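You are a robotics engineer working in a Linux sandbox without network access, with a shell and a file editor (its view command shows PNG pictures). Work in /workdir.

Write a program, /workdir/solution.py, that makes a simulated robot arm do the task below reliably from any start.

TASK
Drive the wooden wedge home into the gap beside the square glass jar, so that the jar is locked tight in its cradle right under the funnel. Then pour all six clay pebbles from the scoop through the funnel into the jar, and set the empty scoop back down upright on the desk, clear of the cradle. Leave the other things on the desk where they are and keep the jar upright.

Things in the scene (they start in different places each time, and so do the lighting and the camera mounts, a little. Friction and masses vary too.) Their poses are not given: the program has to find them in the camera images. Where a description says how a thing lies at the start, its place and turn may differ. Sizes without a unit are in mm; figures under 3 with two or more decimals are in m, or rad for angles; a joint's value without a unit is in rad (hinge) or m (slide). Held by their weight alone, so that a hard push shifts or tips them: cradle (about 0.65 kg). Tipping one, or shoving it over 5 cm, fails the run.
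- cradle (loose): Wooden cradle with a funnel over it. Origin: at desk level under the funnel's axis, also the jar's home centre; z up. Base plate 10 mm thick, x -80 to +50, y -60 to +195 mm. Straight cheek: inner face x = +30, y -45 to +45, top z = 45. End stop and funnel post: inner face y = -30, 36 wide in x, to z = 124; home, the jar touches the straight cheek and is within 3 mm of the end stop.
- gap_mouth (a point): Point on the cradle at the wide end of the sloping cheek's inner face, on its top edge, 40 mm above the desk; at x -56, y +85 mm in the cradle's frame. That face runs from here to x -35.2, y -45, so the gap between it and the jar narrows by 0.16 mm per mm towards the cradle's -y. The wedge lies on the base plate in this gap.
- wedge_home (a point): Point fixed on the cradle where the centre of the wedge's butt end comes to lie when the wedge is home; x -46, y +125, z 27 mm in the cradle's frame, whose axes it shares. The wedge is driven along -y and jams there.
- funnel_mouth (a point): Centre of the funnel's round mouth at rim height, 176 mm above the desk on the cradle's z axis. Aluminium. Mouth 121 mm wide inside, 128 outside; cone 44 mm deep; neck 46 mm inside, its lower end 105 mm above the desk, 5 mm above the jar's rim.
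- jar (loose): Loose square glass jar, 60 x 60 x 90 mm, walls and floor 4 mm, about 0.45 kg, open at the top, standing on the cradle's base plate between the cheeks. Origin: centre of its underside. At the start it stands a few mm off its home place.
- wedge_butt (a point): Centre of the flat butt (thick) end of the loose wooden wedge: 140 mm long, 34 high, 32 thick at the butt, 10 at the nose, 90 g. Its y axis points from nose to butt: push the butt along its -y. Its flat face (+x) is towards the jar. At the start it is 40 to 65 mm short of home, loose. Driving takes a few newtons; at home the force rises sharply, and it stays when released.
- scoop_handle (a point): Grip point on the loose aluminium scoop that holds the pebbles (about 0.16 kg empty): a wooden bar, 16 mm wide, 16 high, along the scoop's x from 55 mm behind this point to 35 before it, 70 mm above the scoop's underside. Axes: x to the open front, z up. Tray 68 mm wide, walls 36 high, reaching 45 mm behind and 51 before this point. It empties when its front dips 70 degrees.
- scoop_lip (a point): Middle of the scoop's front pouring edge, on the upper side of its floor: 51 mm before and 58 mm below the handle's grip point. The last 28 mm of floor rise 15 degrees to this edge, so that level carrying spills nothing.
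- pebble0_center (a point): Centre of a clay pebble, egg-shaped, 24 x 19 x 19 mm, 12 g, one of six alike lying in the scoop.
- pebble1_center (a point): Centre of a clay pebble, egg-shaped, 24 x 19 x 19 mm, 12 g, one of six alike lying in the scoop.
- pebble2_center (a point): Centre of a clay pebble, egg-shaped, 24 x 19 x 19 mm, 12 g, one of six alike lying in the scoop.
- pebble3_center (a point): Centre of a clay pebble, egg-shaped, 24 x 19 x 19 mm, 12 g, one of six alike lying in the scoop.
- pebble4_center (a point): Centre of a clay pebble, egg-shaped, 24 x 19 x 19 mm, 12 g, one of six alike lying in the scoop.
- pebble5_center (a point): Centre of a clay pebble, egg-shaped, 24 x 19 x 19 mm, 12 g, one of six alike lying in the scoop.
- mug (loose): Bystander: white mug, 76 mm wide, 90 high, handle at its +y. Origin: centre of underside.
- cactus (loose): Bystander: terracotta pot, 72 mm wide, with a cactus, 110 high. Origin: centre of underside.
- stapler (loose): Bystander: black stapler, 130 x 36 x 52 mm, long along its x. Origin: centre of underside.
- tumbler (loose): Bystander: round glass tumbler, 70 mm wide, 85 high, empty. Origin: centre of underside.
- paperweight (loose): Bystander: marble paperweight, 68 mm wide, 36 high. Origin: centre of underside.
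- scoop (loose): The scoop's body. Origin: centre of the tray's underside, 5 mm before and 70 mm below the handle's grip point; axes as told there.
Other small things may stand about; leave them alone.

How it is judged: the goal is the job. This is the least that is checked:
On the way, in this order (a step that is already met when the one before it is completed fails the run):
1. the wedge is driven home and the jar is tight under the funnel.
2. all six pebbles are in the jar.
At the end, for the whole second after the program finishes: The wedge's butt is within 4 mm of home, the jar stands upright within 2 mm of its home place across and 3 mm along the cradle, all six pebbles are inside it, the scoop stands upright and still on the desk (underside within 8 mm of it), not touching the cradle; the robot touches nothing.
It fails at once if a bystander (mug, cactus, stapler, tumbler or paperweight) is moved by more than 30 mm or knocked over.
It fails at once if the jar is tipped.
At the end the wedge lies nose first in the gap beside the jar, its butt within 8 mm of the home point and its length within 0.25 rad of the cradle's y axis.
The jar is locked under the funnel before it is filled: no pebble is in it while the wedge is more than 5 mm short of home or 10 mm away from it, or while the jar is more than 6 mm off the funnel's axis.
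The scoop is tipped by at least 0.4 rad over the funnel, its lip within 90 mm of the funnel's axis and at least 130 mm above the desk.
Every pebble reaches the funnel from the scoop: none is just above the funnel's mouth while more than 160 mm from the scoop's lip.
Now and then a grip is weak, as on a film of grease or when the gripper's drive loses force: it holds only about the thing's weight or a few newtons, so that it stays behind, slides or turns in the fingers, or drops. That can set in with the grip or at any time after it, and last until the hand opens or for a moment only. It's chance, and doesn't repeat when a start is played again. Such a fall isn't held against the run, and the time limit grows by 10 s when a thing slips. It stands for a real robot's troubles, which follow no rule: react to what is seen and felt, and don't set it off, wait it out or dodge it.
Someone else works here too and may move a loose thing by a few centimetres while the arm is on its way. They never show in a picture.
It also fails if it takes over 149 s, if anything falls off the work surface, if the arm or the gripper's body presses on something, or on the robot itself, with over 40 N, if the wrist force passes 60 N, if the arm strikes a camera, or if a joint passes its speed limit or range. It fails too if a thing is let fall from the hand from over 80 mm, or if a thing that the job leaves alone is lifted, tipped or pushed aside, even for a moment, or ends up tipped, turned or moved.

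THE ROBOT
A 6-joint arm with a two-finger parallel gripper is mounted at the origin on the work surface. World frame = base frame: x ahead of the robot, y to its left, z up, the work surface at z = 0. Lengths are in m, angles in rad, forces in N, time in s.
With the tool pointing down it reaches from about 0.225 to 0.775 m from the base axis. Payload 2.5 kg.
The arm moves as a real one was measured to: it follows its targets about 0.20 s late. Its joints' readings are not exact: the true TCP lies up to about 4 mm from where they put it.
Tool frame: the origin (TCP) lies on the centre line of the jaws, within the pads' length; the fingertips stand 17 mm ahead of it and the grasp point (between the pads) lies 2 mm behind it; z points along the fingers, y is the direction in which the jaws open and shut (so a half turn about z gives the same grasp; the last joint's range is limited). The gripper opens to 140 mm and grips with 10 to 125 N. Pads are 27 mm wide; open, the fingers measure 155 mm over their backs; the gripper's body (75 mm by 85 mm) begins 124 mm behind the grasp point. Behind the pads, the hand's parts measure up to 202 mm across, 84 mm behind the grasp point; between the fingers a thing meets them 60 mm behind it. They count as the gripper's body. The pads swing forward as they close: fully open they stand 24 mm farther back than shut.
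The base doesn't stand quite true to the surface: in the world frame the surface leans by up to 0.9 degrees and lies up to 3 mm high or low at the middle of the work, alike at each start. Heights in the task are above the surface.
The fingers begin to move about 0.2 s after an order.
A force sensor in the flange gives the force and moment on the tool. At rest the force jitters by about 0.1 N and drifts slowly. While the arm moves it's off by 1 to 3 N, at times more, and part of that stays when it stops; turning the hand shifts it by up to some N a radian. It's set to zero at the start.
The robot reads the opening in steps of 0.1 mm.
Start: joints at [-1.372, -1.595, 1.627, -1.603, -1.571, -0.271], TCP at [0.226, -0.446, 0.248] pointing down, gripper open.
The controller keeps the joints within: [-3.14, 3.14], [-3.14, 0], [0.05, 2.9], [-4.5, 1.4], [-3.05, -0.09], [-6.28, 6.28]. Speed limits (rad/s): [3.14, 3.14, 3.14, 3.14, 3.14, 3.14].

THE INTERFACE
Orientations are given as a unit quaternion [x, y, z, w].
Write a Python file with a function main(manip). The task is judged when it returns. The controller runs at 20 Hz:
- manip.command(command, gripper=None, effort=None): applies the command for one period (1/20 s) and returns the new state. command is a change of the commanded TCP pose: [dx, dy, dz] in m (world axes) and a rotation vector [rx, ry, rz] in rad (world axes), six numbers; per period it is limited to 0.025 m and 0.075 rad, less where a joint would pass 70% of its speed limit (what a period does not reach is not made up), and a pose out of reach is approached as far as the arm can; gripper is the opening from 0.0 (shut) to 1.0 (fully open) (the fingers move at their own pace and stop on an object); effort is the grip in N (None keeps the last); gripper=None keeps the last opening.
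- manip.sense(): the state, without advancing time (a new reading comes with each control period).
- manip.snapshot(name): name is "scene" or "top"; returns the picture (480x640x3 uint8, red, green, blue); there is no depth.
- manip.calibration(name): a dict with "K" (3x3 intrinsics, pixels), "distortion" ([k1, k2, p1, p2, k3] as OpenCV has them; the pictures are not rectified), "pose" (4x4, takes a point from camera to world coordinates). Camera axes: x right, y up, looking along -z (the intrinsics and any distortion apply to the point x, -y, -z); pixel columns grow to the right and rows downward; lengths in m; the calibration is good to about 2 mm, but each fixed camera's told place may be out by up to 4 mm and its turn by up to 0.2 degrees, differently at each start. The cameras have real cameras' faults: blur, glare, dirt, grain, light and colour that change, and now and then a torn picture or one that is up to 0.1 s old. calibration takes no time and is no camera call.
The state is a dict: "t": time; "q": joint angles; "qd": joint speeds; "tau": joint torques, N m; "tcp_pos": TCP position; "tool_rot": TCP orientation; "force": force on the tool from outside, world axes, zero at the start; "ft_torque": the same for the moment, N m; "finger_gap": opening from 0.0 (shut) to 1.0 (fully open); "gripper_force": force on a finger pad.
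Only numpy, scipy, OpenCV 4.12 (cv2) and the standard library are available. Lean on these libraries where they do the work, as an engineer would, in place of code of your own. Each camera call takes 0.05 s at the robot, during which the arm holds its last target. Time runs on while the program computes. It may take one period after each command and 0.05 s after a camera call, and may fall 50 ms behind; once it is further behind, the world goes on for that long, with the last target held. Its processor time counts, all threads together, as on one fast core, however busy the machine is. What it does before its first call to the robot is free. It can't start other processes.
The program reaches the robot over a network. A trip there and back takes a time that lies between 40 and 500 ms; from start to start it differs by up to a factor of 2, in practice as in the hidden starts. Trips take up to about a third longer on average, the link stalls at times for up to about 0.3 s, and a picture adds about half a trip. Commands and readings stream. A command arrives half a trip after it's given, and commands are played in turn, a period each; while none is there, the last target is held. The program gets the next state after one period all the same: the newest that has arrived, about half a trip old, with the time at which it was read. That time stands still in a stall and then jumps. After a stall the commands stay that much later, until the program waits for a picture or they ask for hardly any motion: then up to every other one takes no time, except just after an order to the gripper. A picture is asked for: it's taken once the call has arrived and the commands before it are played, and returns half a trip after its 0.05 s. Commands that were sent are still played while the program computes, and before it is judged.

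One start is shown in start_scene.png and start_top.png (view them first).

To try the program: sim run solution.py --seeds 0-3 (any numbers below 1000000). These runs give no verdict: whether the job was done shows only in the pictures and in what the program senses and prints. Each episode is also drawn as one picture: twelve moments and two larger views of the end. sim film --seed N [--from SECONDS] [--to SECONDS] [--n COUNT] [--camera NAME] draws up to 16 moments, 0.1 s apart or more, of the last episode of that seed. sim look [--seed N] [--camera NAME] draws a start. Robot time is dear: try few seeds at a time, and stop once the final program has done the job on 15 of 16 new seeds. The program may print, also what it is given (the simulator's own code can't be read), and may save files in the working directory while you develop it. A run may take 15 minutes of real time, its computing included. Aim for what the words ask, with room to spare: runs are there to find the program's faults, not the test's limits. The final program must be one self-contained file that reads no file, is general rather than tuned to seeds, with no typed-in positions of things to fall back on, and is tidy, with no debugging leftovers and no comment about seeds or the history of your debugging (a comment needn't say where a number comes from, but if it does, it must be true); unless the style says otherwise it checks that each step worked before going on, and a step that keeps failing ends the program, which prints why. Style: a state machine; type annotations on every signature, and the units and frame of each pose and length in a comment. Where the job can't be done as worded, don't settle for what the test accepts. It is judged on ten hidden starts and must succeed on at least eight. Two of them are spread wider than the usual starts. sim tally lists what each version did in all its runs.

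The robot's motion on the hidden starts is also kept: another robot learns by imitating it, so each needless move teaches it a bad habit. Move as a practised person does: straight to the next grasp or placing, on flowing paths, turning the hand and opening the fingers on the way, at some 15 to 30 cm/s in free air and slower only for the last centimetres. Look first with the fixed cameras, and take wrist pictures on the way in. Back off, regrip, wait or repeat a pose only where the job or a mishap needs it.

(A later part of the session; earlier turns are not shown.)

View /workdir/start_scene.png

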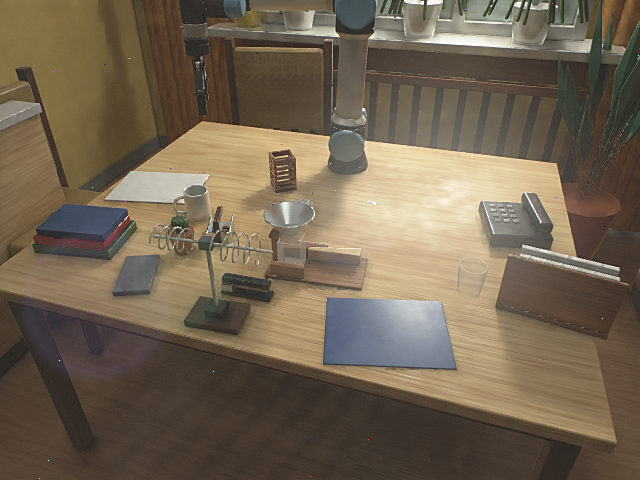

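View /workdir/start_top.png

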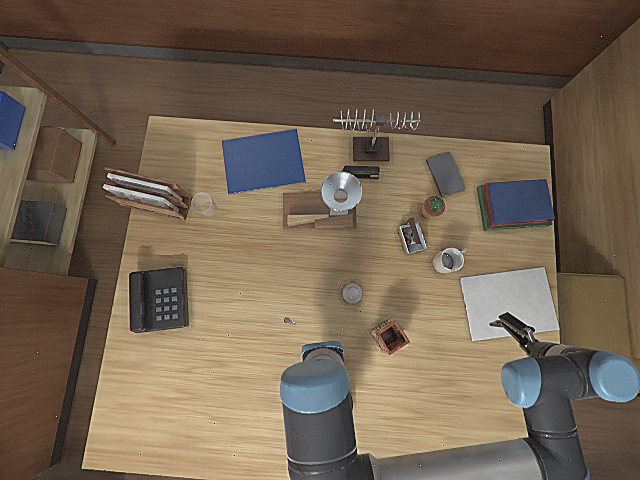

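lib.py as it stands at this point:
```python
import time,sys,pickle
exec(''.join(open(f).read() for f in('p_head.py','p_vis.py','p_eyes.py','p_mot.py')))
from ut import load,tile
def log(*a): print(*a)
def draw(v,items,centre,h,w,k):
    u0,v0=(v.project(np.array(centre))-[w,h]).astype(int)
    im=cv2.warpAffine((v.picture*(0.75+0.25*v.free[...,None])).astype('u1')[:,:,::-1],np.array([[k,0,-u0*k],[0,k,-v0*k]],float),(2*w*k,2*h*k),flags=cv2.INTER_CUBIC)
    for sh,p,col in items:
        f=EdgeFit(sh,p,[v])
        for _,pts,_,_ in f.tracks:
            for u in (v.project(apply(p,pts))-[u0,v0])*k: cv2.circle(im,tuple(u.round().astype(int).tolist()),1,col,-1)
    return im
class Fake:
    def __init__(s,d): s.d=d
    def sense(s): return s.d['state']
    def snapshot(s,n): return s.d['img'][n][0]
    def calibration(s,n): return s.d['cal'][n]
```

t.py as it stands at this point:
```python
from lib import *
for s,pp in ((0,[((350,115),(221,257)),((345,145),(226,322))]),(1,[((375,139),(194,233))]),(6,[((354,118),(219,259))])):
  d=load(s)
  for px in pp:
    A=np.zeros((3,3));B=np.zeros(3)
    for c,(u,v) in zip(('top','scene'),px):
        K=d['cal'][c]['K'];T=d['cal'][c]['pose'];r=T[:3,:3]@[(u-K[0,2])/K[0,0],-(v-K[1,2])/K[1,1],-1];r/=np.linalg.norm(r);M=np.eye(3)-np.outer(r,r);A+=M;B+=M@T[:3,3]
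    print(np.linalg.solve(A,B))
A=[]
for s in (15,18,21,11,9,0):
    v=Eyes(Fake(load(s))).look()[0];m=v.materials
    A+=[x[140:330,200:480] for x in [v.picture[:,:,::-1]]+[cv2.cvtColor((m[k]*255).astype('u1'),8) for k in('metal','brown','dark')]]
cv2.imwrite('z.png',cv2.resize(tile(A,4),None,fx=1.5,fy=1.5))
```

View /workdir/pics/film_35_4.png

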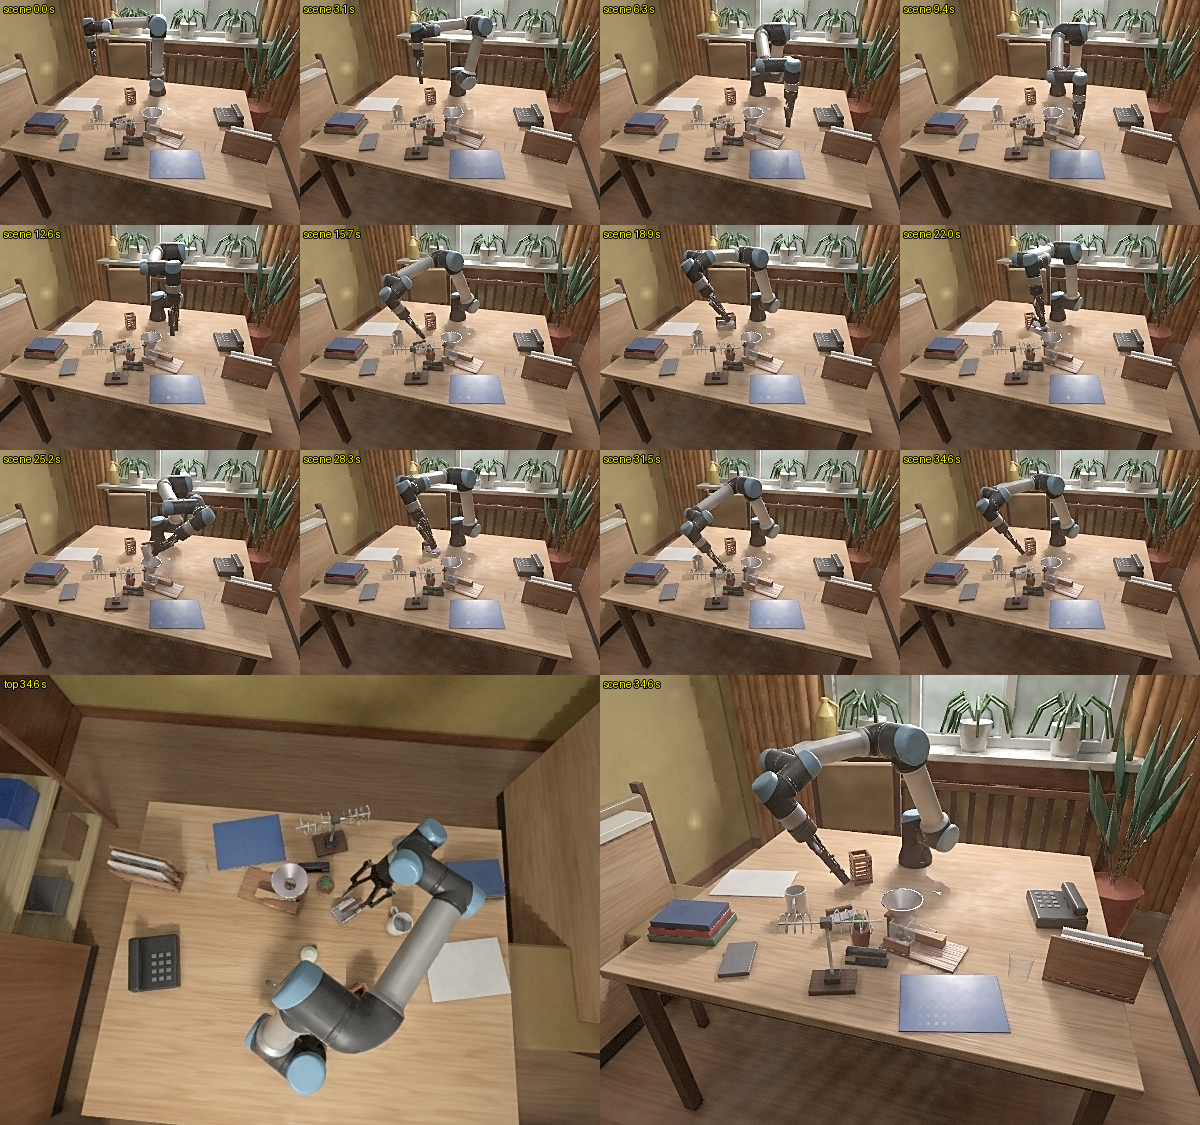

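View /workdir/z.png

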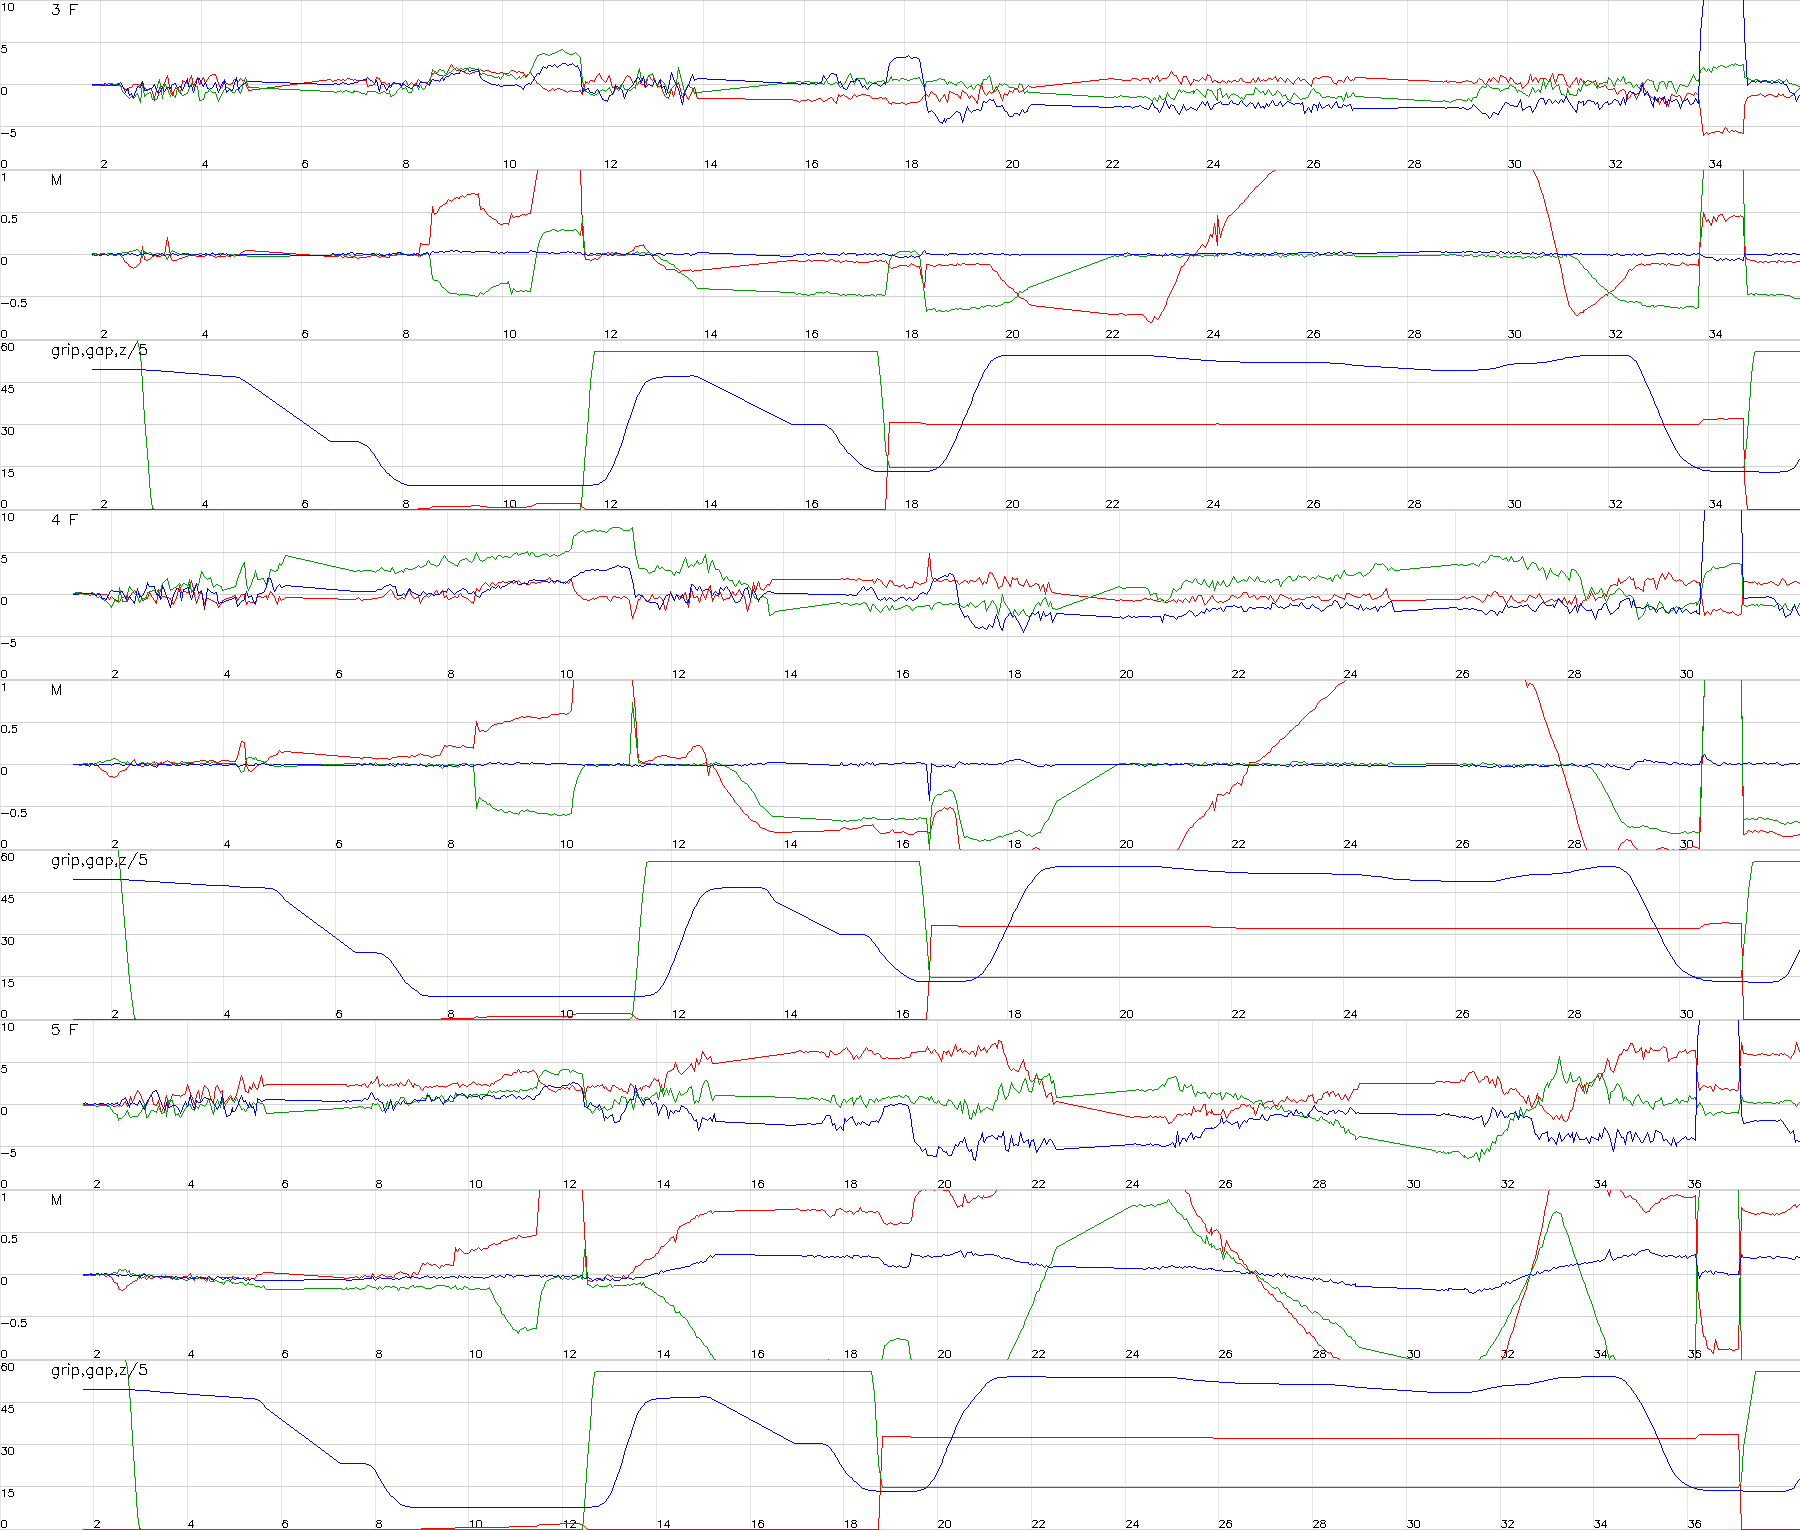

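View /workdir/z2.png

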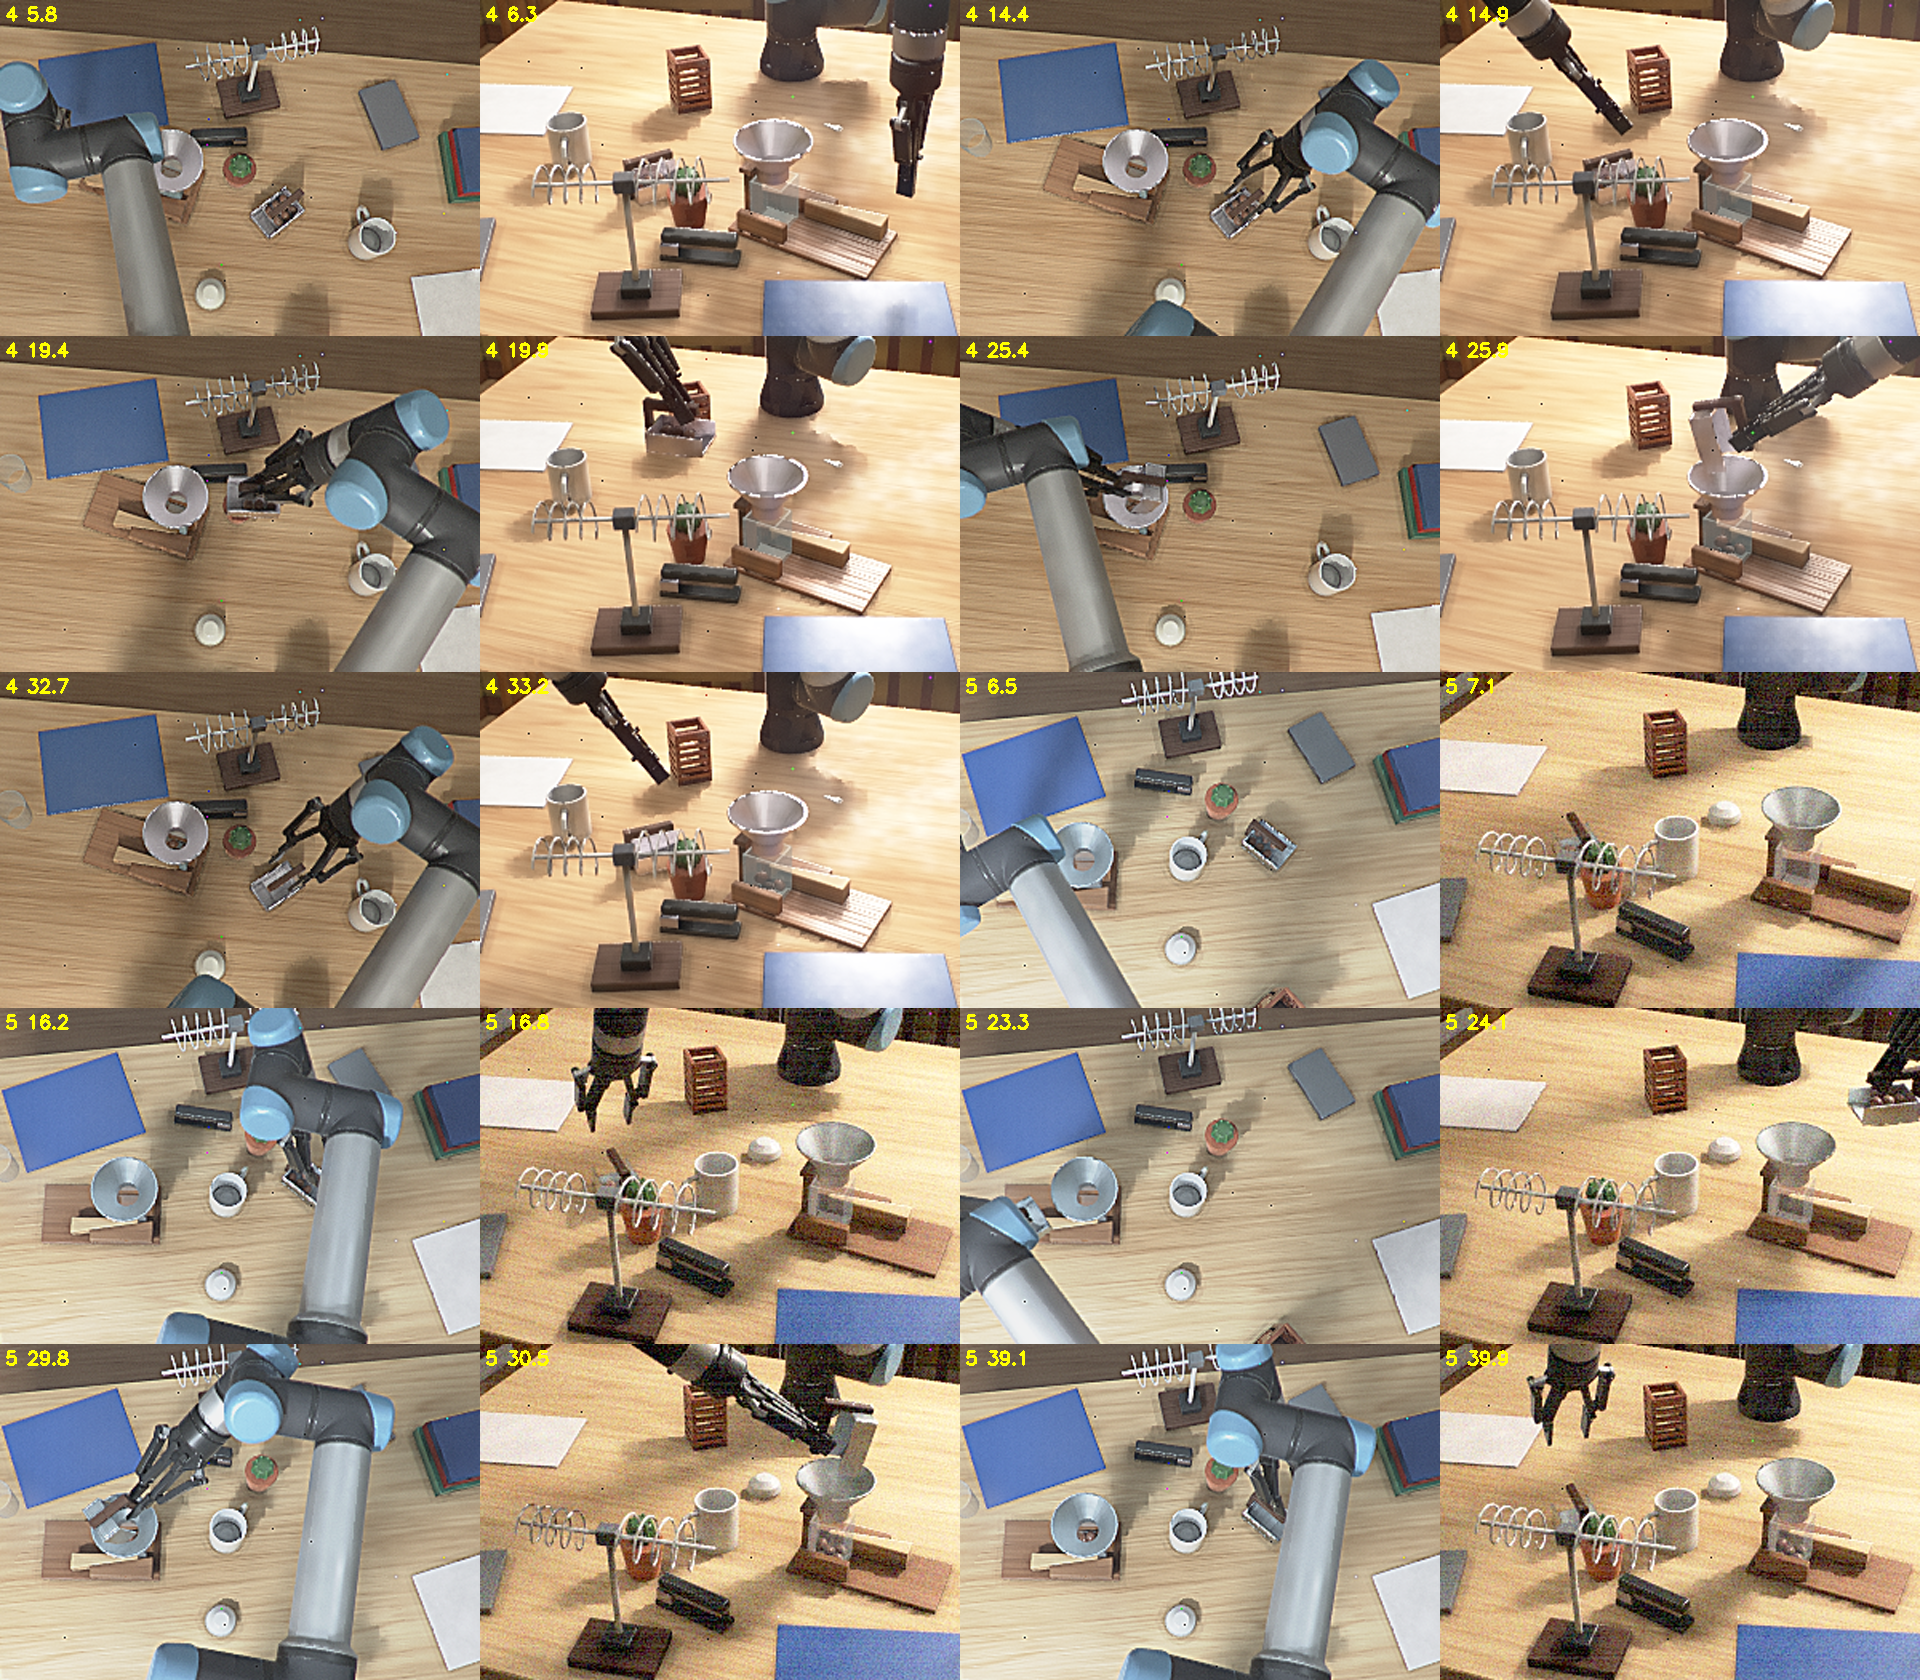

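```bash
cd /workdir; cat > t.py <<'E'
from lib import *
np.set_printoptions(suppress=True,linewidth=200)
for s in (3,4,5):
    L=pickle.load(open(f'runs/r{s}.pkl','rb'));S=L['st'];lg={a[0]:(i,a) for i,t,a in L['log']}
    home=lg['creep'][1][1];yaw=lg['cradle'][1][2];ax=np.array([-np.sin(yaw),np.cos(yaw),0]);sx=np.array([np.cos(yaw),np.sin(yaw),0])
    i0=lg['creep'][0];tgt=L['img'][0][2]['tcp_pos']+np.cumsum([x['cmd'][:3] for x in S],0)
    m0=S[i0-35]['ft_torque']
    print(s,'t cmd meas Fy(torque) Fx gripF')
    for i in range(i0-24,lg['retreat'][0]+16,2):
        x=S[i];m=x['ft_torque']-m0;print(np.round([x['t'],(tgt[i]-home)@ax*1e3,(x['tcp_pos']-home)@ax*1e3,m@sx/.235,-m@ax/.235,x['gripper_force']],2))
    i0=lg['release'][0];zg=S[lg['grip'][0]]['tcp_pos'][2]
    for i in range(i0-6,i0+14,2): x=S[i];print('  set',np.round([x['t'],(tgt[i][2]-zg)*1e3,(x['tcp_pos'][2]-zg)*1e3,*x['force'],x['finger_gap']*140],2))
E
python3 t.py
```

```text
3 t cmd meas Fy(torque) Fx gripF
[ 7.28 59.7  61.61 -0.06 -0.08  0.  ]
[ 7.32 55.45 61.61 -0.03 -0.11  0.  ]
[ 7.49 50.48 61.65 -0.01 -0.13  0.  ]
[ 7.6  45.52 61.63 -0.03 -0.1   0.  ]
[ 7.69 40.55 61.61 -0.08 -0.09  0.  ]
[ 7.76 35.59 61.62 -0.01 -0.07  0.  ]
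[ 7.82 30.62 61.56 -0.01 -0.03  0.  ]
[ 7.99 25.66 59.44  0.12 -0.19  0.  ]
[ 8.07 20.69 57.06  0.08 -0.09  0.  ]
[ 8.18 15.86 52.18  0.06 -0.06  0.  ]
[ 8.28 12.7  47.5   0.04 -0.05  0.  ]
[ 8.38 12.   43.09  0.62  0.03  0.2 ]
[ 8.5  11.75 36.94  0.59 -0.11  0.21]
[ 8.6  10.76 32.    2.44  1.23  0.88]
[ 8.7   9.76 27.14  2.14  1.31  0.77]
[ 8.8   8.76 22.24  2.46  1.65  0.89]
[ 8.88  7.77 18.81  2.56  1.82  0.95]
[ 8.98  6.77 15.32  2.68  1.97  1.02]
[ 9.09  5.78 13.16  2.88  1.98  1.02]
[ 9.17  4.78 12.24  2.88  2.05  1.04]
[ 9.24  3.78 11.48  2.83  2.03  1.05]
[ 9.35  2.79 10.43  3.02  2.1   1.06]
[9.48 1.79 9.2  3.03 2.14 1.08]
[9.57 0.8  8.24 2.28 1.93 0.82]
[ 9.67 -0.2   7.22  2.13  1.89  0.75]
[ 9.78 -1.19  6.04  1.85  1.65  0.65]
[ 9.88 -2.19  5.11  1.71  1.55  0.6 ]
[ 9.97 -3.19  4.19  1.54  1.4   0.56]
[10.09 -4.18  2.93  1.58  1.43  0.52]
[10.18 -5.18  2.11  2.05  2.    0.71]
[10.28 -6.17  1.06  1.92  1.84  0.68]
[10.36 -7.17  0.31  1.98  1.79  0.69]
[10.46 -8.17 -0.68  1.98  1.81  0.71]
[10.51 -9.16 -1.18  2.04  1.84  0.71]
[10.7  -9.95 -2.87  5.16 -0.22  1.88]
[10.82 -9.95 -3.93  5.39 -0.95  1.97]
[10.92 -9.03 -4.91  5.43 -1.04  1.99]
[11.04 -5.9  -6.16  5.57 -1.12  2.01]
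[11.19 -0.19 -7.65  5.57 -1.13  2.03]
[11.29  6.55 -8.56  5.51 -1.11  2.02]
[11.39 11.74 -9.11  5.57 -1.1   2.04]
[11.49 14.32 -9.32  5.57 -1.04  2.02]
[11.59 14.97 -9.2   1.38 -1.84  0.6 ]
  set [33.79 -0.2   5.74 -1.25  0.36 -2.22 14.9 ]
  set [33.9  -0.2   3.21 -6.09  2.   14.46 14.9 ]
  set [33.99 -0.2   2.   -5.89  1.85 13.9  14.9 ]
  set [34.09 -0.2   1.22 -5.73  2.13 13.75 14.9 ]
  set [34.2  -0.2   0.89 -5.59  2.15 14.89 14.9 ]
  set [34.28 -0.2   0.85 -5.74  2.29 15.32 14.9 ]
  set [34.4  -0.2   0.76 -5.64  2.25 14.63 14.9 ]
  set [34.48 -0.2   0.75 -5.56  2.3  14.82 14.9 ]
  set [34.58 -0.2   0.75 -5.72  2.23 14.94 14.9 ]
  set [34.68 -0.2   0.75 -5.78  2.34 15.03 14.9 ]
4 t cmd meas Fy(torque) Fx gripF
[ 7.25 60.84 71.82  0.06  0.02  0.  ]
[ 7.35 55.88 71.89  0.15  0.05  0.  ]
[ 7.47 50.92 71.11  0.22  0.08  0.  ]
[ 7.57 45.96 68.79  0.14  0.13  0.  ]
[ 7.65 41.   65.75  0.12  0.02  0.  ]
[ 7.75 36.04 61.38  0.11  0.14  0.  ]
[ 7.84 31.09 57.05  0.13  0.08  0.  ]
[ 7.94 26.13 52.34  0.64  0.02  0.18]
[ 8.02 21.17 48.8   0.63 -0.03  0.18]
[ 8.18 16.32 41.1   0.58  0.12  0.18]
[ 8.27 12.94 36.58  0.61 -0.12  0.18]
[ 8.38 12.02 31.22  0.56  0.03  0.18]
[ 8.46 11.75 27.09  0.52 -0.    0.18]
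[ 8.57 10.75 21.84  1.74  1.37  0.62]
[ 8.67  9.75 17.49  1.79  1.55  0.68]
[ 8.75  8.76 14.95  1.96  1.65  0.77]
[ 8.86  7.76 13.18  2.23  1.88  0.81]
[ 8.94  6.77 12.33  2.29  1.87  0.83]
[ 9.02  5.77 11.62  2.4   1.99  0.85]
[ 9.17  4.78 10.18  2.51  2.01  0.88]
[9.27 3.78 9.2  2.59 2.05 0.9 ]
[9.37 2.78 8.22 2.57 1.88 0.91]
[9.46 1.79 7.34 2.65 1.85 0.92]
[9.53 0.79 6.66 2.59 1.88 0.93]
[ 9.62 -0.2   5.87  2.56  1.99  0.94]
[ 9.75 -1.2   4.58  2.61  1.98  0.95]
[ 9.86 -2.19  3.51  2.77  2.05  0.97]
[ 9.97 -3.19  2.44  2.77  2.06  0.98]
[10.07 -4.18  1.45  2.82  2.    1.  ]
[10.16 -5.18  0.55  2.82  1.99  1.02]
[10.25 -6.18 -0.29  4.62  0.38  1.65]
[10.37 -7.17 -1.23  5.42 -0.92  1.96]
[10.46 -8.17 -2.12  5.46 -1.27  1.98]
[10.58 -9.16 -3.27  5.5  -1.26  1.99]
[10.67 -9.95 -4.18  5.48 -1.27  2.  ]
[10.83 -9.94 -5.83  5.55 -1.28  2.02]
[10.9  -9.03 -6.49  5.6  -1.33  2.02]
[11.05 -5.9  -7.96  5.57 -1.31  2.03]
[11.14 -0.19 -8.67  5.53 -1.28  2.02]
[11.24  6.55 -9.03  5.5  -1.29  1.99]
[11.35 11.74 -8.98  1.87 -2.    0.69]
[11.42 14.32 -8.12 -0.14  0.05  0.  ]
[11.54 14.97 -4.26 -0.17  0.11  0.  ]
  set [30.31 -0.16  6.81  1.37 -1.27 -2.12 14.9 ]
  set [30.44 -0.16  3.21 -2.43  2.24 15.91 14.9 ]
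  set [30.55 -0.16  2.   -2.31  2.88 15.22 14.9 ]
  set [30.65 -0.16  1.31 -1.88  3.06 15.69 14.9 ]
  set [30.73 -0.16  1.06 -1.63  3.2  15.12 14.9 ]
  set [30.85 -0.16  0.97 -2.12  3.41 16.69 14.9 ]
  set [30.95 -0.16  0.93 -2.06  3.67 16.63 14.9 ]
  set [31.04 -0.16  0.9  -2.51  3.72 16.24 14.9 ]
  set [31.15 -0.16  0.36  1.48 -1.2  -0.53 24.88]
  set [31.23  0.04 -0.09  1.4  -1.35 -0.35 45.59]
5 t cmd meas Fy(torque) Fx gripF
[ 8.27 61.71 77.86 -0.03 -0.12  0.  ]
[ 8.33 56.76 77.82 -0.01 -0.07  0.  ]
[ 8.45 51.82 77.58  0.15 -0.11  0.  ]
[ 8.55 46.87 76.36  0.26 -0.11  0.  ]
[ 8.66 41.92 73.18  0.17 -0.07  0.  ]
[ 8.77 36.97 68.85 -0.11 -0.12  0.  ]
[ 8.83 32.03 66.52  0.19 -0.14  0.  ]
[ 8.93 27.08 62.64  0.14 -0.14  0.  ]
[ 9.07 22.13 56.68  0.6  -0.13  0.17]
[ 9.16 17.24 52.27  0.58 -0.15  0.17]
[ 9.26 13.43 47.39  0.61 -0.21  0.17]
[ 9.37 12.07 42.04  0.4  -0.24  0.17]
[ 9.47 11.75 37.1   0.5  -0.24  0.17]
[ 9.56 10.75 32.57  0.58 -0.23  0.17]
[ 9.67  9.75 27.21  0.52 -0.19  0.17]
[ 9.76  8.76 22.77  1.28 -0.17  0.44]
[ 9.86  7.76 18.25  1.24 -0.17  0.48]
[ 9.97  6.77 14.78  1.15 -0.27  0.46]
[10.06  5.77 13.04  1.36 -0.19  0.49]
[10.17  4.78 11.62  1.33 -0.22  0.47]
[10.27  3.78 10.51  1.29 -0.19  0.47]
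[10.36  2.78  9.55  1.42 -0.18  0.49]
[10.45  1.79  8.65  1.53 -0.32  0.5 ]
[10.52  0.79  7.93  1.69  0.1   0.56]
[10.67 -0.2   6.65  1.8   0.66  0.63]
[10.71 -1.2   6.32  1.94  0.93  0.65]
[10.81 -2.19  5.48  2.01  1.27  0.7 ]
[10.96 -3.19  4.07  2.24  1.74  0.76]
[11.06 -4.18  3.1   2.36  1.89  0.79]
[11.15 -5.18  2.19  2.23  1.67  0.77]
[11.25 -6.18  1.2   2.28  1.76  0.78]
[11.36 -7.17  0.13  2.32  1.66  0.8 ]
[11.45 -8.17 -0.77  2.4   1.68  0.83]
[11.55 -9.16 -1.56  4.76 -0.52  1.7 ]
[11.67 -9.95 -2.64  4.91 -1.07  1.74]
[11.86 -9.94 -4.53  4.9  -1.31  1.77]
[11.96 -9.03 -5.52  4.94 -1.25  1.78]
[12.05 -5.9  -6.42  4.94 -1.3   1.79]
[12.14 -0.19 -7.33  4.94 -1.23  1.8 ]
[12.22  6.55 -8.06  5.08 -1.2   1.8 ]
[12.34 11.74 -8.93  4.87 -1.32  1.78]
[12.42 14.32 -9.08  4.64 -1.15  1.68]
[12.54 14.97 -8.66 -0.18 -0.21  0.  ]
  set [36.21 -0.19  3.03  2.98 -0.38  7.56 14.9 ]
  set [36.31 -0.19  2.28  2.17 -0.2  12.57 14.9 ]
  set [36.38 -0.19  1.82  2.09 -1.28 12.18 14.9 ]
  set [36.49 -0.19  1.48  2.12 -0.9  12.88 14.9 ]
  set [36.6  -0.19  1.37  2.33 -1.12 12.16 14.9 ]
  set [36.67 -0.19  1.32  1.84 -1.   13.04 14.9 ]
  set [36.81 -0.19  1.31  1.9  -1.06 13.25 14.9 ]
  set [36.88 -0.19  1.31  1.8  -1.02 13.12 14.9 ]
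  set [36.95 -0.19  1.31  1.8  -0.94 13.21 14.9 ]
  set [37.08 -0.19  1.31  1.74 -1.04 13.24 14.9 ]
```

```bash
cd /workdir; cat >> p_vis.py <<'E'
def scoop_in_hand(expected: Array, views: Sequence[View], swing: float) -> tuple[float, Array]:
    """Score and world pose (m) of the held scoop, which may have slid, or swung level by up to swing (rad)."""
    spread = (0.003, 0.002, 0.003, 0.01, 0.04)
    score, pose = refine(SCOOP, expected, views, spread)
    fits = [(score * 1.1, pose)]
    for pitch in np.arange(0.2, -swing - 0.3, -0.2):
        turned = expected @ frame(HANDLE, 0, pitch) @ frame(-HANDLE)
        axes = (np.arange(-0.016, 0.025, 0.004), 0, np.arange(-0.028, 0.009, 0.004), 0, 0)
        fits.append(refine(SCOOP, sweep(SCOOP, turned, views, axes, 1)[0], views, spread, 40))
    return best_of(fits)


E
cat > t.py <<'E'
from lib import *
np.set_printoptions(suppress=True,linewidth=200)
JAR=Shape();JAR.prism(rectangle(-30,30,-30,30),10,100)
A=[];B=[]
for s in (3,4,5):
    L=pickle.load(open(f'runs/r{s}.pkl','rb'));S=L['st'];lg={a[0]:(i,a) for i,t,a in L['log']}
    e=Eyes(Fake(load(s)));c,sc,V0=e.survey()
    def V(i):
        n,im,st,cal,k=L['img'][i];v=View(n,im,cal,st['q'],st['finger_gap']*.14);v.pose[:3,3]+=e.offsets[n];return v
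    def H(st):
        T=frame(st['tcp_pos']);T[:3,:3]=Rotation.from_quat(st['tool_rot']).as_matrix();return T@TURN_OVER
    grip=np.linalg.inv(sc)@H(S[lg['grip'][0]])
    for i,sw in((7,0),(9,1.4)):
        ex=H(L['img'][i][2])@np.linalg.inv(grip);t=time.process_time()
        s0,p0=refine(SCOOP,ex,[V(i)],(.003,.002,.003,.01,.04));s1,p=scoop_in_hand(ex,[V(i)],sw);t=time.process_time()-t
        d=np.linalg.inv(ex)@p;print(s,i,round(s0,2),round(s1,2),((apply(d,HANDLE)-HANDLE)*1e3).round(1),Rotation.from_matrix(d[:3,:3]).as_euler('ZYX',True).round(1),round(t,2))
        A.append(draw(V(i),[(SCOOP,p,(0,255,0))],apply(p,[0,0,.03]),36,36,6))
    c2=e.track('cradle',c,[V(4),V(5)])
    for v,cc in((V(1),c),(V(5),c2),(V(11),c2)): B.append(draw(v,[(JAR,cc,(0,255,0))],apply(cc,[0,0,.085]),45,36,6))
cv2.imwrite('z.png',cv2.vconcat([tile(A,3),tile(B,3)]))
E
python3 t.py
```

View /workdir/z.png

```text
3 7 0.57 0.63 [ 2.4  4.  -1.4] [-0.9 -0.5 -0. ] 0.05
3 9 0.51 0.57 [5.3 0.4 0.4] [ 0.2 -3.5 -0. ] 0.12
track cradle 0.52 0.51 [ 1.3 -7.7  0. ] 0.027
4 7 0.52 0.57 [2.2 2.7 4.1] [-0.7  1.3  0. ] 0.05
4 9 0.42 0.47 [-3.2 -0.3  3.1] [-1.2 -4.   0. ] 0.12
track cradle 0.49 0.49 [ 1.9 -8.2  0. ] 0.029
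5 7 0.54 0.6 [-5.1 -2.2  1.6] [ 0.4 -2.1 -0. ] 0.05
5 9 0.52 0.57 [-1.5 -0.  -1.2] [-0.9 -3.6  0. ] 0.12
track cradle 0.51 0.51 [ 2.1 -7.8  0. ] 0.016
```

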